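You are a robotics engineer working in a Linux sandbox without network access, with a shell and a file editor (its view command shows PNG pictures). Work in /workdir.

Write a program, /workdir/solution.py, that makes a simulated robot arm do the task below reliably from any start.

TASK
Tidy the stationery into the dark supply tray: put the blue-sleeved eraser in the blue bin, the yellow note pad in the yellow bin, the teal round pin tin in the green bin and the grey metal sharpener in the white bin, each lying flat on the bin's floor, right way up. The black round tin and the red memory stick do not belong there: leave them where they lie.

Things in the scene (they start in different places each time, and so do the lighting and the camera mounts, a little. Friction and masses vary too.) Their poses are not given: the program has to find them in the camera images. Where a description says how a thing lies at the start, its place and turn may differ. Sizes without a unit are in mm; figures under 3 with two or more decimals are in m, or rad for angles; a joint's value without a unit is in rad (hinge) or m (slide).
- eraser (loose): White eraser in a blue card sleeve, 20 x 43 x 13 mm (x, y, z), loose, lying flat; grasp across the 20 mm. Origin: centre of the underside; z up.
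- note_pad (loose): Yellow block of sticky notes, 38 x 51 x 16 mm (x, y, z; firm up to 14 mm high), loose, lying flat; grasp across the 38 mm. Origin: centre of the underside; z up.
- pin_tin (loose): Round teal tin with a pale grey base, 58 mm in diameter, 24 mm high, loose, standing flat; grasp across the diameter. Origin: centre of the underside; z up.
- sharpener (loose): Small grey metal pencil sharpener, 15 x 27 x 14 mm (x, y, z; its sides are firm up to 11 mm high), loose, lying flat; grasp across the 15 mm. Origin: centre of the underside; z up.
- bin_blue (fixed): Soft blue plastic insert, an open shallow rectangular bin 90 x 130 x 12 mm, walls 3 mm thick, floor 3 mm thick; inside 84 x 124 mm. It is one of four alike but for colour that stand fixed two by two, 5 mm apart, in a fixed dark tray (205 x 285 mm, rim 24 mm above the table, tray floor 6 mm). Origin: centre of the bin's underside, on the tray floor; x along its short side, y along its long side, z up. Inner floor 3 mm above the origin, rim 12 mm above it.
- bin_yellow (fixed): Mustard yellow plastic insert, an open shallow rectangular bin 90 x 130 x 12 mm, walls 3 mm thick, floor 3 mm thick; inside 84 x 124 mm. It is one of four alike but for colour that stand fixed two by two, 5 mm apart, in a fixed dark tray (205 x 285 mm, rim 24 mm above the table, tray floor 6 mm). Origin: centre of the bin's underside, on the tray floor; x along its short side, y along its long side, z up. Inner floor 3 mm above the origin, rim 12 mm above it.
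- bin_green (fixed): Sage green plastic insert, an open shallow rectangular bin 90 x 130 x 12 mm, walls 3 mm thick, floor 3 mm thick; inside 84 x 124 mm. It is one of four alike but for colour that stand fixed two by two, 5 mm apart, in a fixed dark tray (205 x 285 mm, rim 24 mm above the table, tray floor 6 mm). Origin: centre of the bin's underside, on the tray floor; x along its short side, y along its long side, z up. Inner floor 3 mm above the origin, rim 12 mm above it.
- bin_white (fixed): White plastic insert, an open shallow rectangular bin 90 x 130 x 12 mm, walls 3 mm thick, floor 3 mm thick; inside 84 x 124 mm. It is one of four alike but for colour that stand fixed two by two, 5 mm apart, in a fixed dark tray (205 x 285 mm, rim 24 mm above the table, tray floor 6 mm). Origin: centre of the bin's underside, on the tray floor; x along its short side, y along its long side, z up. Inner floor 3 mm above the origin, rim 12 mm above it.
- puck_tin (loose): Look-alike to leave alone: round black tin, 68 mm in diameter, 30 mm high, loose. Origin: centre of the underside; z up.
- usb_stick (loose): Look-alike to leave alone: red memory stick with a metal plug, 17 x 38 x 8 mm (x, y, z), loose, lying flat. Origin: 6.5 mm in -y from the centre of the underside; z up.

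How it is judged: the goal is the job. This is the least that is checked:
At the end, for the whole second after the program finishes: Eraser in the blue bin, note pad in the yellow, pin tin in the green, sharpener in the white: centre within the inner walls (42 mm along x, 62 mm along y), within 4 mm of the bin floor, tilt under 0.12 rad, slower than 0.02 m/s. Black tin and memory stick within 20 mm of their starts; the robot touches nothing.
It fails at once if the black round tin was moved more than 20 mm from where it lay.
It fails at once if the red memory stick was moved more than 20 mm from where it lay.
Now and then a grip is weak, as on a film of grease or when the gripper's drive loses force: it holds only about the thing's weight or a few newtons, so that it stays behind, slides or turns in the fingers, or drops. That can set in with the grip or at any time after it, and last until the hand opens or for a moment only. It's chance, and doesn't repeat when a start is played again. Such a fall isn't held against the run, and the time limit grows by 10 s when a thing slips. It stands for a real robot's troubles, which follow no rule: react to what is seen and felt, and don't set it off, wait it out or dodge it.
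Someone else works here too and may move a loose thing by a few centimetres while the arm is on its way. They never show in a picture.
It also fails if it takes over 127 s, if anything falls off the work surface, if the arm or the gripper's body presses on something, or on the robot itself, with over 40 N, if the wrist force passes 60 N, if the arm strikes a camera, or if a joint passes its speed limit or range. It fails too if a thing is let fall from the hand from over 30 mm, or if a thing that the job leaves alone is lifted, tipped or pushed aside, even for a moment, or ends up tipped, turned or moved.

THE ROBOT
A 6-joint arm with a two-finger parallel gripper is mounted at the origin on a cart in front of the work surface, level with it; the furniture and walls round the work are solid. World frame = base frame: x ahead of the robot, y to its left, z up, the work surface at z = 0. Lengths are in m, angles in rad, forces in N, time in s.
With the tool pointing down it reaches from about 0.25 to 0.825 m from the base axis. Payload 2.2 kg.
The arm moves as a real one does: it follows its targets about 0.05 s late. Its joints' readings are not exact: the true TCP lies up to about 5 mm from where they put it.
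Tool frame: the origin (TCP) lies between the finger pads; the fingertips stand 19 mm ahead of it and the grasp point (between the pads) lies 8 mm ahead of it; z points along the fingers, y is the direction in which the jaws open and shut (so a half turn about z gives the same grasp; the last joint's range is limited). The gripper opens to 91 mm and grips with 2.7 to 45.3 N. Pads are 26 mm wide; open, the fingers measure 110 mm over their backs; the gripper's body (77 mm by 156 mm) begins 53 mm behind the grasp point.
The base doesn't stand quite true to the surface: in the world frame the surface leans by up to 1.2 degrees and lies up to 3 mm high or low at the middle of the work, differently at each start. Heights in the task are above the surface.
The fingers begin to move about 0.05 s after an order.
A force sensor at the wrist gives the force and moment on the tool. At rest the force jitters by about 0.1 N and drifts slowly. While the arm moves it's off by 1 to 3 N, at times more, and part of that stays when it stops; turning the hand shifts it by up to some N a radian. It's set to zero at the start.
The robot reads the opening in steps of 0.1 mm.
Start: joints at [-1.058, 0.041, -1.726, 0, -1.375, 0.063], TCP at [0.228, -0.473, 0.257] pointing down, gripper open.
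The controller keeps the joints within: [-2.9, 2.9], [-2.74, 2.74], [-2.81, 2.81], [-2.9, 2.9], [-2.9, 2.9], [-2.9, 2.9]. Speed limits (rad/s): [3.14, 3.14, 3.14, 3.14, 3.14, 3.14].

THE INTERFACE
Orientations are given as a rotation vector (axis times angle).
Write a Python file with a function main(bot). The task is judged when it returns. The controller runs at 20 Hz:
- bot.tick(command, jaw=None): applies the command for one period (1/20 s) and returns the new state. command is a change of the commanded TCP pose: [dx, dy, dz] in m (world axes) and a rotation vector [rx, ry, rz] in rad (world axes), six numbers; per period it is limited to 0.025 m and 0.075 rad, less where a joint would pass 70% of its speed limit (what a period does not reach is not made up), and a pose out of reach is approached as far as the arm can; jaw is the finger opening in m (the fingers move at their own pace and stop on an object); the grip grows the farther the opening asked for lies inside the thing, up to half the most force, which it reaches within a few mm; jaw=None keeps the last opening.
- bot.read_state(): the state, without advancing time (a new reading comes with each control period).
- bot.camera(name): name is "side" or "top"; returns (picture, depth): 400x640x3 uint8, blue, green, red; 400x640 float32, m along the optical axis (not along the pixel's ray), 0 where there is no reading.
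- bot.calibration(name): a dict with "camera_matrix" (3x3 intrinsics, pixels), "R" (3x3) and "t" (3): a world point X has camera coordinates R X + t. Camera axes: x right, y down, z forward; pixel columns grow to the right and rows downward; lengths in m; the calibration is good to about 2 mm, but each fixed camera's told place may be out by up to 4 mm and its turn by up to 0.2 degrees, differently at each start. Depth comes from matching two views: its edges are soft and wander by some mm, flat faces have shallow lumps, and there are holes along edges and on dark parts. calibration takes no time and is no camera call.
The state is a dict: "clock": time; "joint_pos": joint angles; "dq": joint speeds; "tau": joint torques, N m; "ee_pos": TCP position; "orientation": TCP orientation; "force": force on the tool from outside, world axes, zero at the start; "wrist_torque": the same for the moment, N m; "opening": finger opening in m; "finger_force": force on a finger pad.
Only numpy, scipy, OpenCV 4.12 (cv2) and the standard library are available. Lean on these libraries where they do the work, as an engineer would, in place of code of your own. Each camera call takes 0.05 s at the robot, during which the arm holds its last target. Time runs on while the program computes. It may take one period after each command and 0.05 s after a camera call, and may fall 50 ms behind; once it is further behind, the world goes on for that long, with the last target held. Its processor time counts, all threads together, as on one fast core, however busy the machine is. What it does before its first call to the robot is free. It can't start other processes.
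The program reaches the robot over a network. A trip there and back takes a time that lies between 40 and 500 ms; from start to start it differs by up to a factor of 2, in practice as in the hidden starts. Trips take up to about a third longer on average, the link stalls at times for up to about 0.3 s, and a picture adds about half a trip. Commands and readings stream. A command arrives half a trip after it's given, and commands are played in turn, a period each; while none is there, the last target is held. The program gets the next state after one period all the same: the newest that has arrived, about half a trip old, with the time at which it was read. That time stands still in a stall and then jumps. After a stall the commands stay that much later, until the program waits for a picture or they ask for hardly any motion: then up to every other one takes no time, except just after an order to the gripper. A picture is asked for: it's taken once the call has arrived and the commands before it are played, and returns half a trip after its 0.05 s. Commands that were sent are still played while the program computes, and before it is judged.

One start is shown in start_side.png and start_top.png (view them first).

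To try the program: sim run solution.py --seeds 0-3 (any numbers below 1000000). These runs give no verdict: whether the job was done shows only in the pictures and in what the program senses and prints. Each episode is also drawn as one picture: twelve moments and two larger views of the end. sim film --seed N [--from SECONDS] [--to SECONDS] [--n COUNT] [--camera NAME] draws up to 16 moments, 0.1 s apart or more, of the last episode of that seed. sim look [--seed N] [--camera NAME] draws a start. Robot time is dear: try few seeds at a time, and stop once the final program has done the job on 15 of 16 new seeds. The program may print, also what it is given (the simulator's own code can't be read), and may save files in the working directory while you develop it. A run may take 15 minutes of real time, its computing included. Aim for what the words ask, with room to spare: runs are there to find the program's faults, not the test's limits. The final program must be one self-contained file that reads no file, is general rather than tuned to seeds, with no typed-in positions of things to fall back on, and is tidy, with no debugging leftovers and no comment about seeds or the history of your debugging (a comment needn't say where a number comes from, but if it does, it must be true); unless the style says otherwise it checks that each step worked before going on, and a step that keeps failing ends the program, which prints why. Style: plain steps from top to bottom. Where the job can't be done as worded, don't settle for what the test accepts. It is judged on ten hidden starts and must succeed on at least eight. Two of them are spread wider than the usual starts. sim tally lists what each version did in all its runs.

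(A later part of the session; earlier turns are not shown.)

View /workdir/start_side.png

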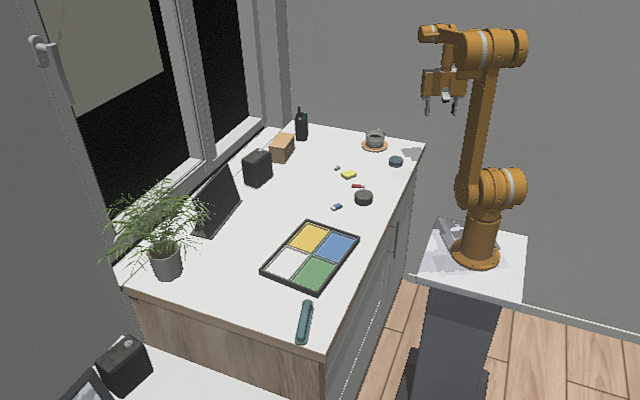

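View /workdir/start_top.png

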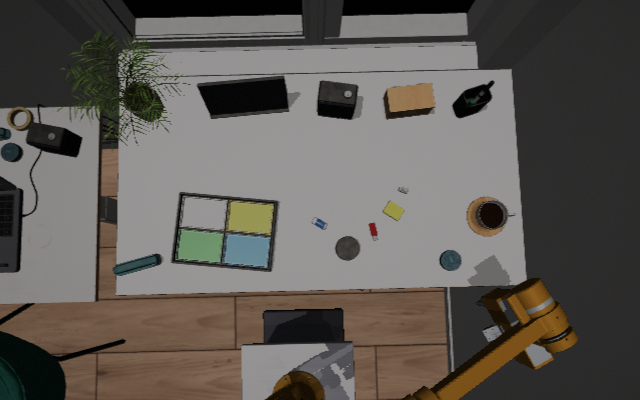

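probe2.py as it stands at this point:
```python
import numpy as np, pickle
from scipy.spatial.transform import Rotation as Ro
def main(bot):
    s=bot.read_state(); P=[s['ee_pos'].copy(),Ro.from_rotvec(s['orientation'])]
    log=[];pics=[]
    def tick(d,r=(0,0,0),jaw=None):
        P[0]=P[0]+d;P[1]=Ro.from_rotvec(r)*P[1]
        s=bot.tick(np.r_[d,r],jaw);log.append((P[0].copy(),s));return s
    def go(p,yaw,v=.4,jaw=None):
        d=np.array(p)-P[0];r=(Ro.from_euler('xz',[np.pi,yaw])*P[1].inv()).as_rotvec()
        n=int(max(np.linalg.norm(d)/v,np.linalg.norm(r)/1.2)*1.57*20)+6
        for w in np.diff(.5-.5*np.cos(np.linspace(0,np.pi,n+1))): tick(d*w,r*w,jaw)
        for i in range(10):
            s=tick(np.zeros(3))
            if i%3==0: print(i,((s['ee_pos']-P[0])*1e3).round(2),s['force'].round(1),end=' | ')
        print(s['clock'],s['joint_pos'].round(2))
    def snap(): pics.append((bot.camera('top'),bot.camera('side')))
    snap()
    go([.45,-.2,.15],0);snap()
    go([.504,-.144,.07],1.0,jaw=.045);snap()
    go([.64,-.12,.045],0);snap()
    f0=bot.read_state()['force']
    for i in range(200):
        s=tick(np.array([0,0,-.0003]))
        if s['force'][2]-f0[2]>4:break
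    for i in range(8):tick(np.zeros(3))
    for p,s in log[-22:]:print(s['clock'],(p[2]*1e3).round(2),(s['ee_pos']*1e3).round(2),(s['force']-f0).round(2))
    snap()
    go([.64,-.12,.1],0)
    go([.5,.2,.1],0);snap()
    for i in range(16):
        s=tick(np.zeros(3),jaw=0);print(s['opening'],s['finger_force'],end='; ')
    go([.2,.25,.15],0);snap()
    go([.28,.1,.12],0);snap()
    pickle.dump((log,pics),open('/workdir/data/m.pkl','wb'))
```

```bash
cd /workdir; cat > solution.py <<'E'
"""Tidy the eraser, note pad, pin tin and sharpener into their bins of the supply tray.

All geometry is in the table frame: the world frame, tilted and shifted so that the measured
work surface is z = 0. The hand's position is that of the point between its fingertips, and
its yaw is the heading of the pads' width, so the jaws shut across the yaw direction.
"""
from dataclasses import dataclass
from itertools import product

import cv2
import numpy as np
from scipy import ndimage
from scipy.optimize import least_squares, linear_sum_assignment
from scipy.spatial.transform import Rotation
from scipy.special import expit

SIZE = {  # length, width, height
    "eraser": (0.043, 0.020, 0.013),
    "note pad": (0.051, 0.038, 0.015),
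    "pin tin": (0.058, 0.058, 0.024),
    "sharpener": (0.027, 0.015, 0.012),
    "black tin": (0.068, 0.068, 0.030),
    "memory stick": (0.038, 0.017, 0.008),
}
BIN_FOR = {"eraser": "blue", "note pad": "yellow", "pin tin": "green", "sharpener": "white"}
PLUG_LENGTH = 0.014
TRAY_SIZE = (0.285, 0.205, 0.024)
BIN_INSIDE = (0.124, 0.084, 0.009)
BIN_PITCH = np.array([0.135, 0.095])
BIN_FLOOR = 0.009

PERIOD = 0.05
REACH = (0.27, 0.82)
TIP_AHEAD = 0.019
PAD_WIDTH = 0.026
FINGER_THICKNESS = 0.010
MAX_OPENING = 0.091
BODY_SIZE = (0.077, 0.156, 0.0)
WRIST_RANGE = 2.5
TOUCH_FORCE = 3.5

VIEWPOINTS = ((0.19, 0.26, 0.12), (0.08, 0.36, 0.12))  # hand out of both cameras' way
HOVER = 0.060
CARRY = 0.037
ATTEMPTS = 5


class StepFailed(Exception):
    """A step did not have the effect it should have."""


# ---------------------------------------------------------------- geometry

def axes(yaw):
    """Rows: the unit vectors along and across a heading."""
    return np.array([[np.cos(yaw), np.sin(yaw)], [-np.sin(yaw), np.cos(yaw)]])


@dataclass
class Solid:
    """An upright box, or a cylinder if it is as long as it is wide, standing at height base."""
    xy: np.ndarray
    yaw: float
    size: tuple
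    base: float = 0.0

    @property
    def is_round(self):
        return self.size[0] == self.size[1]

    def distance(self, points):
        """Signed distance of points from the footprint, negative inside."""
        local = (points - self.xy) @ axes(self.yaw).T
        if self.is_round:
            return np.hypot(local[..., 0], local[..., 1]) - self.size[0] / 2
        along = np.abs(local[..., 0]) - self.size[0] / 2
        across = np.abs(local[..., 1]) - self.size[1] / 2
        return np.where((along > 0) & (across > 0), np.hypot(along, across), np.maximum(along, across))

    def points(self):
        """Points that cover the footprint, edges included."""
        grid = np.mgrid[-0.5:0.5:15j, -0.5:0.5:15j].reshape(2, -1).T
        if self.is_round:
            grid = grid / np.maximum(2 * np.linalg.norm(grid, axis=1, keepdims=True), 1)
        return self.xy + (grid * self.size[:2]) @ axes(self.yaw)


@dataclass
class Table:
    """The table frame as it lies in the world frame."""
    tilt: Rotation
    origin: np.ndarray


def robust_fit(terms, values, tolerances):
    """Linear least squares, repeated on the samples within ever tighter tolerances."""
    error = values - np.median(values, axis=0)
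    for tolerance in tolerances:
        keep = np.abs(error).reshape(len(values), -1).max(axis=1) < tolerance
        coefficients = np.linalg.lstsq(terms[keep], values[keep], rcond=None)[0]
        error = values - terms @ coefficients
    return coefficients


def within_reach(xy):
    radius = np.hypot(xy[..., 0], xy[..., 1])
    return (radius > REACH[0]) & (radius < REACH[1]) & (xy[..., 0] > 0.2)


# ---------------------------------------------------------------- seeing

def disc(diameter):
    return cv2.getStructuringElement(cv2.MORPH_ELLIPSE, (diameter, diameter))


def morph(mask, operation, diameter):
    return cv2.morphologyEx(mask.astype(np.uint8), operation, disc(diameter)) > 0


def pixel_rays(calibration):
    """Camera centre and, per pixel, the ray of unit depth, both in the world frame."""
    rows, columns = np.mgrid[:400, :640]
    pixels = np.dstack([columns, rows, np.ones_like(rows)])
    rays = pixels @ np.linalg.inv(calibration["camera_matrix"]).T @ calibration["R"]
    return -calibration["R"].T @ calibration["t"], rays


def take_top(bot, count):
    """Mean picture and mean depth of several frames, depth holes filled from their neighbours."""
    pictures, depths = zip(*(bot.camera("top") for _ in range(count)))
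    readings = np.count_nonzero(depths, axis=0)
    depth = np.sum(depths, axis=0) / np.maximum(readings, 1)
    nearest = ndimage.distance_transform_edt(readings == 0, return_distances=False, return_indices=True)
    return np.mean(pictures, axis=0, dtype=np.float32), depth[tuple(nearest)]


def measure_table(bot):
    """Fit the plane of the work surface to the top camera's depth."""
    centre, rays = pixel_rays(bot.calibration("top"))
    points = centre + rays * take_top(bot, 2)[1][..., None]
    points = points[within_reach(points) & (np.abs(points[..., 2]) < 0.03)][::5]
    if len(points) < 1000:
        raise StepFailed("the work surface is not in view")
    terms = np.c_[points[:, :2], np.ones(len(points))]
    slope_x, slope_y, height = robust_fit(terms, points[:, 2], (0.015, 0.008, 0.006, 0.005, 0.005))
    return Table(Rotation.from_rotvec([slope_y, -slope_x, 0]), np.array([0, 0, height]))


def has_colour_of(name, colour):
    """Mask of the pixels coloured like a thing; colour is blue, green, red with the table at 1."""
    hue, saturation, value = cv2.split(cv2.cvtColor(colour.astype(np.float32), cv2.COLOR_BGR2HSV))
    if name == "eraser":
        return (hue > 205) & (hue < 250) & (saturation > 0.3)
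    if name == "note pad":
        return (hue > 40) & (hue < 80) & (saturation > 0.25)
    if name == "pin tin":
        return (hue > 160) & (hue < 205) & (saturation > 0.14)
    if name == "memory stick":
        return ((hue < 15) | (hue > 335)) & (saturation > 0.4)
    return (value < 0.65) & (saturation < 0.3) & ~has_colour_of("pin tin", colour)


class Scene:
    """What the cameras tell about the tray and the loose things. Made while the tray is empty."""

    def __init__(self, bot, table):
        self.bot, self.table = bot, table
        centre, rays = pixel_rays(bot.calibration("top"))
        self.eye = table.tilt.inv().apply(centre - table.origin)
        self.rays = rays @ table.tilt.as_matrix()
        self.lean = self.rays[..., :2] / self.rays[..., 2:]
        self.ground = self.eye[:2] - self.eye[2] * self.lean
        self.reachable = within_reach(self.ground)
        x, y = np.moveaxis(self.ground.astype(np.float32), -1, 0)
        self.light_terms = np.dstack([x**i * y**j for i in range(4) for j in range(4 - i)])

        colour, height = self.view(4)
        self.surface = morph(height > -0.015, cv2.MORPH_ERODE, 5) & self.reachable
        self.tray, self.bins = self.find_tray(colour, height)
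        self.on_tray = self.tray.distance(self.ground) < 0.012
        self.empty_colour = np.where(self.on_tray[..., None], colour, 1)
        self.empty_height = np.where(self.on_tray, height, 0)
        tall = (height > 0.036) & (height < 0.3) & morph(np.abs(height) < 0.01, cv2.MORPH_CLOSE, 51)
        self.scenery = (self.ground[tall] + self.lean[tall] * height[tall, None])[::3]
        self.things = {}
        self.side_picture = None

    def view(self, count):
        """Per pixel of the top camera: colour relative to the table's, and height above the table."""
        picture, depth = take_top(self.bot, count)
        height = cv2.GaussianBlur(self.eye[2] + self.rays[..., 2] * depth, (0, 0), 1)
        bare = tuple(index[::11] for index in np.nonzero(self.reachable & (np.abs(height) < 0.005)))
        light = robust_fit(self.light_terms[bare].astype(float), picture[bare], (30, 12, 6, 4))
        return picture / np.maximum(self.light_terms @ light.astype(np.float32), 20), height

    def fit(self, mask, xy, size, base=0.0):
        """The solid near xy whose silhouette fits a mask best, and the share of it that the mask fills."""
        near = np.abs(self.ground - xy).max(axis=-1) < 0.6 * size[0] + 0.014
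        levels = np.array([self.ground[near] + self.lean[near] * (base + share * size[2])
                           for share in (0, 0.5, 1)])
        wanted = mask[near]

        def silhouette(pose):
            return expit(-Solid(pose[:2], pose[2], size).distance(levels).min(axis=0) / 0.001)

        starts = [np.r_[xy, yaw] for yaw in np.linspace(0, np.pi, 12, endpoint=False)]
        start = min(starts, key=lambda pose: np.sum((silhouette(pose) - wanted) ** 2))
        pose = least_squares(lambda pose: silhouette(pose) - wanted, start,
                             x_scale=(0.001, 0.001, 0.05), ftol=1e-4, max_nfev=25).x
        return Solid(pose[:2], pose[2], size, base), np.average(wanted, weights=silhouette(pose) + 1e-9)

    def find_tray(self, colour, height):
        """The tray, found by its dark rim, and the inside of each bin by its colour."""
        rim = morph((colour.max(axis=2) < 0.6) & (height > -0.015) & (height < 0.04), cv2.MORPH_CLOSE, 3)
        labels, count = ndimage.label(ndimage.binary_fill_holes(rim))
        cores = labels * morph(labels > 0, cv2.MORPH_ERODE, 51) * self.reachable
        if not cores.any():
            raise StepFailed("the tray is not in view")
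        label = np.bincount(cores[cores > 0], minlength=count).argmax()
        tray, filled = self.fit(labels == label, self.ground[cores == label].mean(axis=0), TRAY_SIZE)
        if filled < 0.9:
            raise StepFailed("the tray's outline does not have the tray's size")

        cells = [Solid(tray.xy + (BIN_PITCH * corner) @ axes(tray.yaw), tray.yaw, BIN_INSIDE, BIN_FLOOR)
                 for corner in product((-0.5, 0.5), repeat=2)]
        seen = np.array([np.median(colour[cell.distance(self.ground) < -0.015], axis=0) for cell in cells])
        tints = {"blue": (1, 0.8, 0.55), "yellow": (0.4, 0.9, 1), "green": (0.7, 1, 0.7), "white": (1, 1, 1)}
        seen /= seen.max(axis=1, keepdims=True)
        mismatch = [np.linalg.norm(seen - tint, axis=1) for tint in tints.values()]
        return tray, {name: cells[i] for name, i in zip(tints, linear_sum_assignment(mismatch)[1])}

    def locate(self, name, evidence, outline, least):
        """Fit a thing to the outline mask where the evidence for it is densest, if that is dense enough."""
        size = SIZE[name]
        kernel = disc(int(size[1] / 0.003) | 1).astype(np.float32)
        density = cv2.filter2D(evidence.astype(np.float32), -1, kernel / kernel.sum())
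        peak = np.unravel_index(cv2.GaussianBlur(density, (0, 0), 1.5).argmax(), density.shape)
        if density[peak] < least:
            return None
        base = BIN_FLOOR if self.tray.distance(self.ground[peak]) < 0 else 0.0
        thing, filled = self.fit(outline, self.ground[peak] + self.lean[peak] * (base + size[2]), size, base)
        self.dbg[name] = (round(float(density[peak]), 2), round(float(filled), 2))  #DBG
        return thing

    def look(self):
        """Find the loose things: five by colour and height, the sharpener as the small blob left over."""
        colour, height = self.view(3)
        self.side_picture = self.bot.camera("side")[0]
        self.dbg = {}  #DBG
        rise = height - self.empty_height
        difference = colour - self.empty_colour
        low = self.surface & (height < 0.06)
        changed = morph(np.abs(difference).max(axis=2) > 0.09, cv2.MORPH_CLOSE, 3) & low

        masks = {name: has_colour_of(name, colour) & low for name in SIZE if name != "sharpener"}
        claimed = np.zeros_like(low)
        self.things = {}
        for name in ("pin tin", "note pad", "black tin", "memory stick", "eraser"):
            raised = np.clip(rise / SIZE[name][2], 0, 1)
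            outline = morph(changed & ~claimed, cv2.MORPH_CLOSE, 5) | (masks[name] & (raised > 0.6))
            thing = self.locate(name, masks[name] * ~claimed * (0.4 * changed + 0.6 * raised), outline, 0.35)
            if thing:
                if name == "memory stick":  # leave room for the plug at either end
                    thing.size = (thing.size[0] + 2 * PLUG_LENGTH, *thing.size[1:])
                self.things[name] = thing
                claimed |= self.covered_by(thing, 0.005)

        grey = difference.mean(axis=2)
        shading = cv2.medianBlur(np.clip(128 + 128 * grey, 0, 255).round().astype(np.uint8), 31) / 128 - 1
        specks = (np.minimum(np.abs(grey - shading), np.abs(grey)) > 0.04) & ~claimed
        labels, _ = ndimage.label(morph(specks, cv2.MORPH_CLOSE, 5), np.ones((3, 3)))
        area = np.bincount(labels.ravel())[labels]
        small = (labels > 0) & (area > 15) & (area < 150) & low
        rise -= cv2.medianBlur(np.clip(128 + 4000 * rise, 0, 255).astype(np.uint8), 21) / 4000 - 0.032
        thing = self.locate("sharpener", small * np.clip(0.3 + rise / 0.008, 0, 1), small, 0.3)
        if thing:
            self.things["sharpener"] = thing
        self.dbgim = (colour, changed, small, rise)  #DBG

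    def covered_by(self, thing, margin):
        """Mask of the top camera's pixels that show a thing or lie within a margin of it."""
        mask = np.abs(self.ground - thing.xy).max(axis=-1) < 0.08
        levels = np.array([self.ground[mask] + self.lean[mask] * z for z in (thing.base, thing.base + thing.size[2])])
        mask[mask.copy()] = thing.distance(levels).min(axis=0) < margin
        return mask

    def still_there(self, name):
        """Whether the side camera, which sees under the hand, shows a thing where it was at the last look."""
        thing, calibration = self.things[name], self.bot.calibration("side")
        middle = self.table.origin + self.table.tilt.apply([*thing.xy, thing.base + thing.size[2] / 2])
        image = calibration["camera_matrix"] @ (calibration["R"] @ middle + calibration["t"])
        width = int(thing.size[0] * calibration["camera_matrix"][0, 0] / image[2]) + 6
        slack = 14

        def pattern(picture):
            patch = cv2.getRectSubPix(picture, (width + 2 * slack | 1,) * 2, tuple(np.round(image[:2] / image[2])))
            colour = (patch / np.percentile(patch, 75, axis=(0, 1))).astype(np.float32)
            if name == "sharpener":
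                return cv2.morphologyEx(np.log(colour.mean(axis=2) + 0.05), cv2.MORPH_BLACKHAT, disc(9))
            return cv2.GaussianBlur(has_colour_of(name, colour).astype(np.float32), (0, 0), 1)

        now = self.bot.camera("side")[0]
        match = cv2.matchTemplate(pattern(now), pattern(self.side_picture)[slack:-slack, slack:-slack],
                                  cv2.TM_CCOEFF_NORMED)
        _, likeness, _, place = cv2.minMaxLoc(match)
        print("   side", name, round(likeness, 2), np.subtract(place, slack))  #DBG
        return likeness > 0.6 and np.abs(np.subtract(place, slack)).max() <= 1

    def in_bin(self, name):
        """Whether a thing was seen wholly inside the walls of its bin."""
        return name in self.things and self.bins[BIN_FOR[name]].distance(self.things[name].points()).max() < 0

    def obstacles(self, name):
        """Points on everything near a thing that the fingers have to keep off."""
        centre = self.things[name].xy
        grid = centre + np.mgrid[-0.08:0.08:0.002, -0.08:0.08:0.002].reshape(2, -1).T
        walls = (self.tray.distance(grid) < 0) & np.all([b.distance(grid) > 0 for b in self.bins.values()], axis=0)
        others = [thing.points() for other, thing in self.things.items() if other != name]
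        points = np.vstack([grid[walls], self.scenery, *others])
        return points[np.linalg.norm(points - centre, axis=1) < 0.1]


# ---------------------------------------------------------------- planning

@dataclass
class Grasp:
    xy: np.ndarray
    yaw: float
    width: float
    opening: float
    merit: float


def plan_grasp(scene, name):
    """The grasp that leaves the most room for error on both sides of each finger."""
    thing, obstacles = scene.things[name], scene.obstacles(name)
    scenery = scene.scenery[np.linalg.norm(scene.scenery - thing.xy, axis=1) < 0.13]
    length, width = thing.size[:2]
    if thing.is_round:  # carried without turning, the aiming errors of pick and place cancel
        ways = [(scene.tray.yaw + turn, width, 0, 0.002 * abs(turn)) for turn in np.radians(range(-90, 90, 10))]
    else:
        ways = [(thing.yaw, width, shift, 0.6 * abs(shift)) for shift in length * np.linspace(-0.3, 0.3, 7)]
        ways.append((thing.yaw + np.pi / 2, length, 0, 0.009))

    grasps = []
    for (yaw, span, shift, penalty), gap in product(ways, np.linspace(0.004, 0.016, 7)):
        xy, opening = thing.xy + shift * axes(yaw)[0], min(span + 2 * gap, MAX_OPENING)
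        fingers = Solid(xy, yaw, (PAD_WIDTH, opening + 2 * FINGER_THICKNESS, 0))
        room = fingers.distance(obstacles).min(initial=0.03)
        body_room = Solid(xy, yaw, BODY_SIZE).distance(scenery).min(initial=0.015)
        merit = min(gap, room) + 0.1 * room + 0.3 * body_room - penalty
        grasps.append(Grasp(xy, yaw, span, opening, merit))
    return max(grasps, key=lambda grasp: grasp.merit)


def plan_carry(scene, name, start, goal):
    """A smooth path that passes over no other thing, in case the load drops, and its height."""
    share = np.linspace(0, 1, 60)[:, None]
    along = goal - start
    across = np.array([-along[1], along[0]]) / max(np.linalg.norm(along), 1e-6)
    radius = scene.things[name].size[0] / 2 + FINGER_THICKNESS
    others = {other: thing for other, thing in scene.things.items() if other != name}
    front_edge = scene.ground[scene.surface & morph(scene.surface, cv2.MORPH_OPEN, 61)][:, 0].min()

    def cost(path):
        steps = np.linalg.norm(np.gradient(path, axis=0), axis=1)
        risk = 100.0 * (~within_reach(path) | (path[:, 0] < front_edge + 0.06))
        risk += 100.0 * (scene.scenery_tree.query(path)[0] < 0.09)
        for other, thing in others.items():
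            risk += (5 if other in BIN_FOR else 30) * np.clip(1 - (thing.distance(path) - radius) / 0.04, 0, 2) ** 2
        return steps @ (1 + risk)

    bends = [start + ahead * along + aside * across
             for ahead, aside in product((0.5, 0.0, 0.25, 0.75), np.linspace(-0.36, 0.36, 19))]
    path = min(((1 - share) ** 2 * start + 2 * share * (1 - share) * bend + share**2 * goal for bend in bends), key=cost)
    crossed = [thing.base + thing.size[2] for thing in others.values() if thing.distance(path).min() < radius + 0.01]
    return path, max(CARRY, max(crossed, default=0) + 0.02)


# ---------------------------------------------------------------- moving

class Hand:
    """Moves the fingertips in the table frame, with the tool square to the table."""

    def __init__(self, bot, table):
        self.bot, self.table = bot, table
        self.state = bot.read_state()
        turn = table.tilt.inv() * Rotation.from_rotvec(self.state["orientation"])
        self.yaw = turn.as_euler("xyz")[2]
        self.target = self.position()
        square = table.tilt * Rotation.from_euler("xz", [np.pi, self.yaw])
        correction = (square * Rotation.from_rotvec(self.state["orientation"]).inv()).as_rotvec()
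        for _ in range(3):
            self.state = bot.tick(np.r_[0, 0, 0, correction / 3])

    def position(self):
        return self.table.tilt.inv().apply(self.state["ee_pos"] - self.table.origin) - [0, 0, TIP_AHEAD]

    def step(self, target, yaw, jaw=None):
        command = self.table.tilt.apply([target - self.target, [0, 0, yaw - self.yaw]])
        self.state = self.bot.tick(command.ravel(), jaw)
        self.target, self.yaw = np.array(target), yaw

    def wait(self, periods, jaw=None):
        for _ in range(periods):
            self.step(self.target, self.yaw, jaw)

    def nearest_yaw(self, yaw, xy):
        """Of the half turns that give the same grasp, the nearest that the wrist can reach."""
        bearing = np.arctan2(xy[1], xy[0])
        options = yaw % np.pi + np.pi * np.arange(-2, 2)
        options = options[np.abs(options - bearing) < WRIST_RANGE]
        return options[np.abs(options - self.yaw).argmin()]

    def follow(self, path, yaw, speed, holding=None):
        """Go along a path with a gentle start and stop, watching the grip if a width is being held."""
        path = np.vstack([self.target, path])
        travelled = np.r_[0, np.cumsum(np.linalg.norm(np.diff(path, axis=0), axis=1))]
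        first_yaw, length = self.yaw, travelled[-1]
        swing = np.arctan2(path[-1, 1], path[-1, 0]) - np.arctan2(path[0, 1], path[0, 0])
        turn = yaw - first_yaw
        duration = np.pi / 2 * max(length / speed, abs(turn) / 1.4, abs(swing) / 1.6, abs(turn - swing) / 1.8,
                                   np.sqrt(2 * length))
        for share in (1 - np.cos(np.linspace(0, np.pi, int(duration / PERIOD) + 3)[1:])) / 2:
            self.step(np.array([np.interp(share * length, travelled, axis) for axis in path.T]), first_yaw + share * turn)
            if holding:
                self.check_grip(holding)

    def settle(self):
        """Wait until the arm has caught up with its target."""
        for _ in range(30):
            self.wait(1)
            if np.linalg.norm(self.position() - self.target) < 0.004 and np.abs(self.state["dq"]).max() < 0.03:
                return
        self.target = self.position()
        raise StepFailed("the arm did not reach its target")

    def swing_to(self, goal, yaw):
        """Travel round the base to a goal."""
        ends = np.array([self.target, goal])
        radius, bearing, height = (np.linspace(*pair, 40) for pair in (
            np.hypot(ends[:, 0], ends[:, 1]), np.arctan2(ends[:, 1], ends[:, 0]), ends[:, 2]))
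        self.follow(np.c_[radius * np.cos(bearing), radius * np.sin(bearing), height], yaw, 0.47)

    def go_to_height(self, height, speed=0.2, holding=None):
        self.follow([[*self.target[:2], height]], self.yaw, speed, holding)

    def touch_down(self, expected):
        """Go down until the wrist feels contact, slowly near the expected height; return the height."""
        self.wait(2)
        free_force = self.state["force"][2]
        while self.target[2] > expected - 0.016:
            if self.state["force"][2] - free_force > TOUCH_FORCE:
                self.wait(2)
                if self.state["force"][2] - free_force > TOUCH_FORCE:
                    return self.position()[2]
            stride, lead = (0.0015, 0.007) if self.target[2] > expected + 0.007 else (0.0005, 0.004)
            ahead = self.position()[2] - self.target[2]  # bounded, so a late reading cannot build up force
            self.step(self.target - [0, 0, stride if ahead < lead else 0.00005], self.yaw)
        raise StepFailed("felt no surface where one should be")

    def set_jaws(self, opening):
        """Order an opening and wait until the fingers have stopped."""
        self.wait(6, opening)
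        for _ in range(20):
            before = self.state
            self.wait(2)
            stopped = self.state["clock"] > before["clock"] and abs(self.state["opening"] - before["opening"]) < 0.0003
            if stopped and (self.state["finger_force"] > 0.5 or abs(self.state["opening"] - opening) < 0.002):
                return

    def check_grip(self, width):
        if abs(self.state["opening"] - width) > 0.004:
            raise StepFailed(f"the jaws are {self.state['opening'] * 1000:.0f} mm apart, not {width * 1000:.0f} mm")


# ---------------------------------------------------------------- the steps

def stand_clear(hand, viewpoint):
    """Take the hand out of the cameras' view of the table."""
    if hand.target[2] < HOVER:
        hand.go_to_height(HOVER)
    hand.swing_to(viewpoint, np.clip(hand.yaw, -0.6, 1.6))


def look_for(hand, scene, names):
    """Look at the table, with the arm and its shadow elsewhere if a thing does not show."""
    for viewpoint in VIEWPOINTS:
        stand_clear(hand, viewpoint)
        scene.look()
        missing = [name for name in names if name not in scene.things]
        if not missing:
            return
    raise StepFailed(f"cannot see the {' or the '.join(missing)}")


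def reach_over(hand, scene, name):
    """Bring the open hand over a thing, and make sure that it has not been moved meanwhile."""
    seen_twice = False
    for _ in range(ATTEMPTS):
        grasp, place = plan_grasp(scene, name), scene.things[name].xy
        print("   grasp", name, grasp, hand.state["clock"])  #DBG
        hand.wait(1, grasp.opening)
        hand.swing_to([*grasp.xy, HOVER], hand.nearest_yaw(grasp.yaw, grasp.xy))
        hand.settle()
        if seen_twice or scene.still_there(name):
            return grasp
        print(f"{name}: may have been moved, looking again")
        look_for(hand, scene, [name])
        seen_twice = np.linalg.norm(scene.things[name].xy - place) < 0.004
    raise StepFailed("it does not stay in one place")


def pick_up(hand, thing, grasp):
    """Feel for the surface beside a thing and grip it just above."""
    top = thing.base + thing.size[2]
    hand.go_to_height(top + (0.02 if thing.base else 0.012))
    hand.settle()
    contact = hand.touch_down(thing.base)
    if contact > top - 0.002:
        raise StepFailed("the fingers landed on top of something")
    hand.go_to_height(contact + 0.001)
    hand.set_jaws(max(grasp.width - 0.012, 0))
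    print("   pick contact %.1f now %.1f open %.1f f %.1f" % (contact * 1e3, hand.position()[2] * 1e3, hand.state["opening"] * 1e3, hand.state["finger_force"]), hand.state["clock"])  #DBG
    hand.check_grip(grasp.width)


def carry(hand, path, height, yaw, width):
    """Lift the thing in the hand and take it along a path."""
    hand.go_to_height(height, holding=width)
    hand.follow(np.c_[path, np.full(len(path), height)], hand.nearest_yaw(yaw, path[-1]), 0.28, holding=width)
    hand.settle()
    hand.check_grip(width)


def set_down(hand, floor):
    """Lower the thing in the hand until it is borne, then let go."""
    contact = hand.touch_down(floor)
    hand.go_to_height(contact - 0.0005)
    print("   place contact %.1f open %.1f" % (contact * 1e3, hand.state["opening"] * 1e3), hand.state["clock"])  #DBG
    hand.set_jaws(min(hand.state["opening"] + 0.016, MAX_OPENING))


def empty_hand(hand, scene):
    """After a failed step: set down whatever is still between the fingers, and free them."""
    hand.wait(6)
    floor = BIN_FLOOR if scene.tray.distance(hand.target[:2]) < 0 else 0.0
    if hand.state["finger_force"] > 0.5:
        set_down(hand, floor)


def put_away(hand, scene, name):
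    """Move one thing into its bin, starting over from wherever it lies if a step fails."""
    goal = scene.bins[BIN_FOR[name]]
    for _ in range(ATTEMPTS):
        reason = "it does not lie inside the bin"
        try:
            grasp = reach_over(hand, scene, name)
            path, height = plan_carry(scene, name, grasp.xy, goal.xy)
            pick_up(hand, scene.things[name], grasp)
            carry(hand, path, height, goal.yaw + np.pi / 2, grasp.width)
            set_down(hand, BIN_FLOOR)
        except StepFailed as failure:
            reason = str(failure)
            print(f"{name}: {reason}")
            print("   at", hand.state["clock"], hand.position())  #DBG
            empty_hand(hand, scene)
        look_for(hand, scene, [name])
        print("   off", name, ((scene.things[name].xy - goal.xy) @ axes(goal.yaw).T * 1e3).round(1), round(np.degrees((scene.things[name].yaw - goal.yaw) % np.pi)), scene.dbg[name])  #DBG
        if scene.in_bin(name):
            print(f"{name}: in the {BIN_FOR[name]} bin")
            return
    raise StepFailed(f"gave up on the {name} after {ATTEMPTS} attempts: {reason}")


def main(bot):
    try:
        # 1. Measure the work surface, then find the tray and the things on the table.
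        table = measure_table(bot)
        hand = Hand(bot, table)
        stand_clear(hand, VIEWPOINTS[0])
        scene = Scene(bot, table)
        look_for(hand, scene, SIZE)

        # 2. Put the things away, each time the one with the most room round it.
        waiting = list(BIN_FOR)
        while waiting:
            if any(name not in scene.things for name in waiting):
                look_for(hand, scene, waiting)
            name = max(waiting, key=lambda name: plan_grasp(scene, name).merit)
            put_away(hand, scene, name)
            waiting.remove(name)

        # 3. Put back anything that has been disturbed since.
        for name in BIN_FOR:
            if not scene.in_bin(name):
                look_for(hand, scene, [name])
            if not scene.in_bin(name):
                put_away(hand, scene, name)
        print("Done: all four things were seen in their bins.")
    except StepFailed as failure:
        print(f"Stopped: {failure}.")
E
python3 - <<'E'
s=open('/workdir/solution.py').read()
s=s.replace("from scipy.spatial.transform","from scipy.spatial import KDTree\nfrom scipy.spatial.transform")
s=s.replace("        self.things = {}\n        self.side_picture = None","        self.front_edge = np.percentile(self.ground[self.surface & (np.abs(height) < 0.005)][:, 0], 1)\n        self.things = {}\n        self.side_picture = None")
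s=s.replace("    front_edge = scene.ground[scene.surface & morph(scene.surface, cv2.MORPH_OPEN, 61)][:, 0].min()\n","    scenery = KDTree(scene.scenery)\n").replace("< front_edge","< scene.front_edge").replace("scene.scenery_tree","scenery")
s=s.replace("(scene.tray.yaw + turn, width","(scene.tray.yaw + np.pi / 2 + turn, width")
open('/workdir/solution.py','w').write(s)
E
cat > off.py <<'E'
import pickle,cv2,numpy as np,time,sys
import solution as S
class B:
    def __init__(s,d):s.d=d;s.i=0
    def calibration(s,n):return s.d[n+'c']
    def camera(s,n):s.i+=1;return s.d[n][s.i%len(s.d[n])]
def proj(sc,xy,z):
    c=sc.bot.calibration('top');P=sc.table.origin+sc.table.tilt.apply(np.c_[xy,np.full(len(xy),z)])
    q=(P@c['R'].T+c['t'])@c['camera_matrix'].T;return q[:,:2]/q[:,2:]
def draw(sc,k=6):
    im=cv2.resize(np.clip(sc.dbgim[0]*190,0,255).astype('u1'),None,fx=k,fy=k,interpolation=0)
    for n,t in {**sc.things,**sc.bins,'tray':sc.tray}.items():
        p=(proj(sc,t.points(),t.base+t.size[2])+.5)*k
        cv2.polylines(im,[cv2.convexHull(p.astype('i4'))],True,(255,0,255),1)
        cv2.putText(im,n,tuple(p.max(0).astype(int)-[60,-20]),0,.8,(0,0,255),2)
    for p in (proj(sc,sc.scenery,.04)*k).astype(int):cv2.circle(im,tuple(p),2,(0,255,0),-1)
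    return im
def crops(sc,im,k=6):
    r=[]
    for n in S.SIZE:
        if n in sc.things:
            u,v=(proj(sc,sc.things[n].xy[None],.01)[0]*k).astype(int);r.append(im[v-100:v+100,u-100:u+100])
        else:r.append(np.zeros((200,200,3),'u1'))
    return np.vstack(r)
if __name__=='__main__':
  A=[];C=[]
  for i in range(8):
    b=B(pickle.load(open(f'data/s{i}.pkl','rb')))
    t0=time.process_time();tb=S.measure_table(b);sc=S.Scene(b,tb);t1=time.process_time();sc.look();t2=time.process_time()
    im=draw(sc);C.append(crops(sc,im))
    for n in S.BIN_FOR:
        g=S.plan_grasp(sc,n);p,h=S.plan_carry(sc,n,g.xy,sc.bins[S.BIN_FOR[n]].xy);print('  ',n,g.width,round(g.opening,3),round(g.merit,4),h,end='')
        cv2.polylines(im,[(proj(sc,p,0)*6).astype('i4')],False,(255,0,0),2)
    print('\n',i,round(t1-t0,2),round(t2-t1,2),round(time.process_time()-t2,2),tb.tilt.as_rotvec(degrees=True).round(2),round(sc.front_edge,3),sc.dbg)
    A.append(cv2.resize(im[420:1900,600:3300],None,fx=1/3,fy=1/3,interpolation=cv2.INTER_AREA))
  cv2.imwrite('a.png',np.vstack([np.hstack(A[i:i+2]) for i in range(0,8,2)]));cv2.imwrite('b.png',np.hstack(C))
E
OMP_NUM_THREADS=1 OPENBLAS_NUM_THREADS=1 python3 off.py
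```

View /workdir/a.png

View /workdir/b.png

```text
   eraser 0.02 0.052 0.0235 0.037   note pad 0.038 0.07 0.0235 0.037   pin tin 0.058 0.09 0.0235 0.037   sharpener 0.015 0.047 0.0235 0.037
 0 0.2 0.22 0.11 [0.67 0.01 0.  ] 0.317 {'pin tin': (0.94, 0.99), 'note pad': (0.94, 0.98), 'black tin': (0.97, 0.99), 'memory stick': (0.88, 1.0), 'eraser': (0.71, 0.95), 'sharpener': (0.99, 0.99)}
   eraser 0.02 0.052 0.0232 0.037   note pad 0.038 0.07 0.0232 0.037   pin tin 0.058 0.09 0.0235 0.037   sharpener 0.015 0.047 0.0208 0.037
 1 0.19 0.21 0.1 [0.11 1.03 0.  ] 0.313 {'pin tin': (0.9, 0.99), 'note pad': (0.98, 0.99), 'black tin': (0.95, 1.0), 'memory stick': (0.99, 0.95), 'eraser': (0.78, 0.96), 'sharpener': (1.0, 0.94)}
   eraser 0.02 0.052 0.0233 0.037   note pad 0.038 0.07 0.0235 0.044   pin tin 0.058 0.09 0.0235 0.037   sharpener 0.015 0.047 0.0235 0.037
 2 0.18 0.2 0.09 [ 0.9  -0.24  0.  ] 0.318 {'pin tin': (0.86, 0.99), 'note pad': (0.99, 0.99), 'black tin': (0.93, 0.99), 'memory stick': (1.0, 0.96), 'eraser': (0.97, 0.98), 'sharpener': (0.94, 0.97)}
   eraser 0.02 0.052 0.019 0.037   note pad 0.038 0.07 0.0235 0.037   pin tin 0.058 0.09 0.0235 0.037   sharpener 0.015 0.047 0.0235 0.037
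 3 0.16 0.2 0.09 [ 0.16 -1.05  0.  ] 0.316 {'pin tin': (0.97, 0.99), 'note pad': (0.99, 0.98), 'black tin': (0.96, 0.99), 'memory stick': (0.91, 0.97), 'eraser': (0.93, 0.94), 'sharpener': (0.99, 0.9)}
   eraser 0.02 0.052 0.0235 0.037   note pad 0.038 0.07 0.0233 0.037   pin tin 0.058 0.09 0.0227 0.037   sharpener 0.015 0.047 0.0235 0.037
 4 0.15 0.2 0.08 [-0.17  0.77  0.  ] 0.311 {'pin tin': (0.96, 0.99), 'note pad': (0.97, 0.98), 'black tin': (0.91, 0.99), 'memory stick': (0.93, 0.98), 'eraser': (0.84, 0.92), 'sharpener': (1.0, 0.87)}
   eraser 0.02 0.052 0.0235 0.037   note pad 0.038 0.07 0.0235 0.037   pin tin 0.058 0.09 0.0225 0.037   sharpener 0.015 0.047 0.0235 0.037
 5 0.17 0.21 0.09 [1.01 0.04 0.  ] 0.314 {'pin tin': (0.94, 0.99), 'note pad': (0.97, 0.99), 'black tin': (0.95, 0.99), 'memory stick': (0.53, 0.96), 'eraser': (0.84, 0.97), 'sharpener': (0.99, 0.91)}
   eraser 0.02 0.04 0.0156 0.037   note pad 0.038 0.07 0.0235 0.037   pin tin 0.058 0.09 0.0235 0.037   sharpener 0.015 0.039 0.017 0.037
 6 0.16 0.2 0.08 [0.13 0.82 0.  ] 0.317 {'pin tin': (0.89, 0.99), 'note pad': (0.96, 0.98), 'black tin': (1.0, 1.0), 'memory stick': (0.99, 0.98), 'eraser': (0.86, 0.96), 'sharpener': (0.99, 0.92)}
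   eraser 0.02 0.052 0.0234 0.044   note pad 0.038 0.07 0.0235 0.037   pin tin 0.058 0.09 0.0235 0.037   sharpener 0.015 0.047 0.0235 0.037
 7 0.17 0.21 0.08 [ 0.98 -0.8   0.  ] 0.317 {'pin tin': (0.96, 0.99), 'note pad': (0.94, 0.98), 'black tin': (0.94, 0.99), 'memory stick': (0.99, 0.97), 'eraser': (0.75, 0.91), 'sharpener': (0.98, 0.9)}
```

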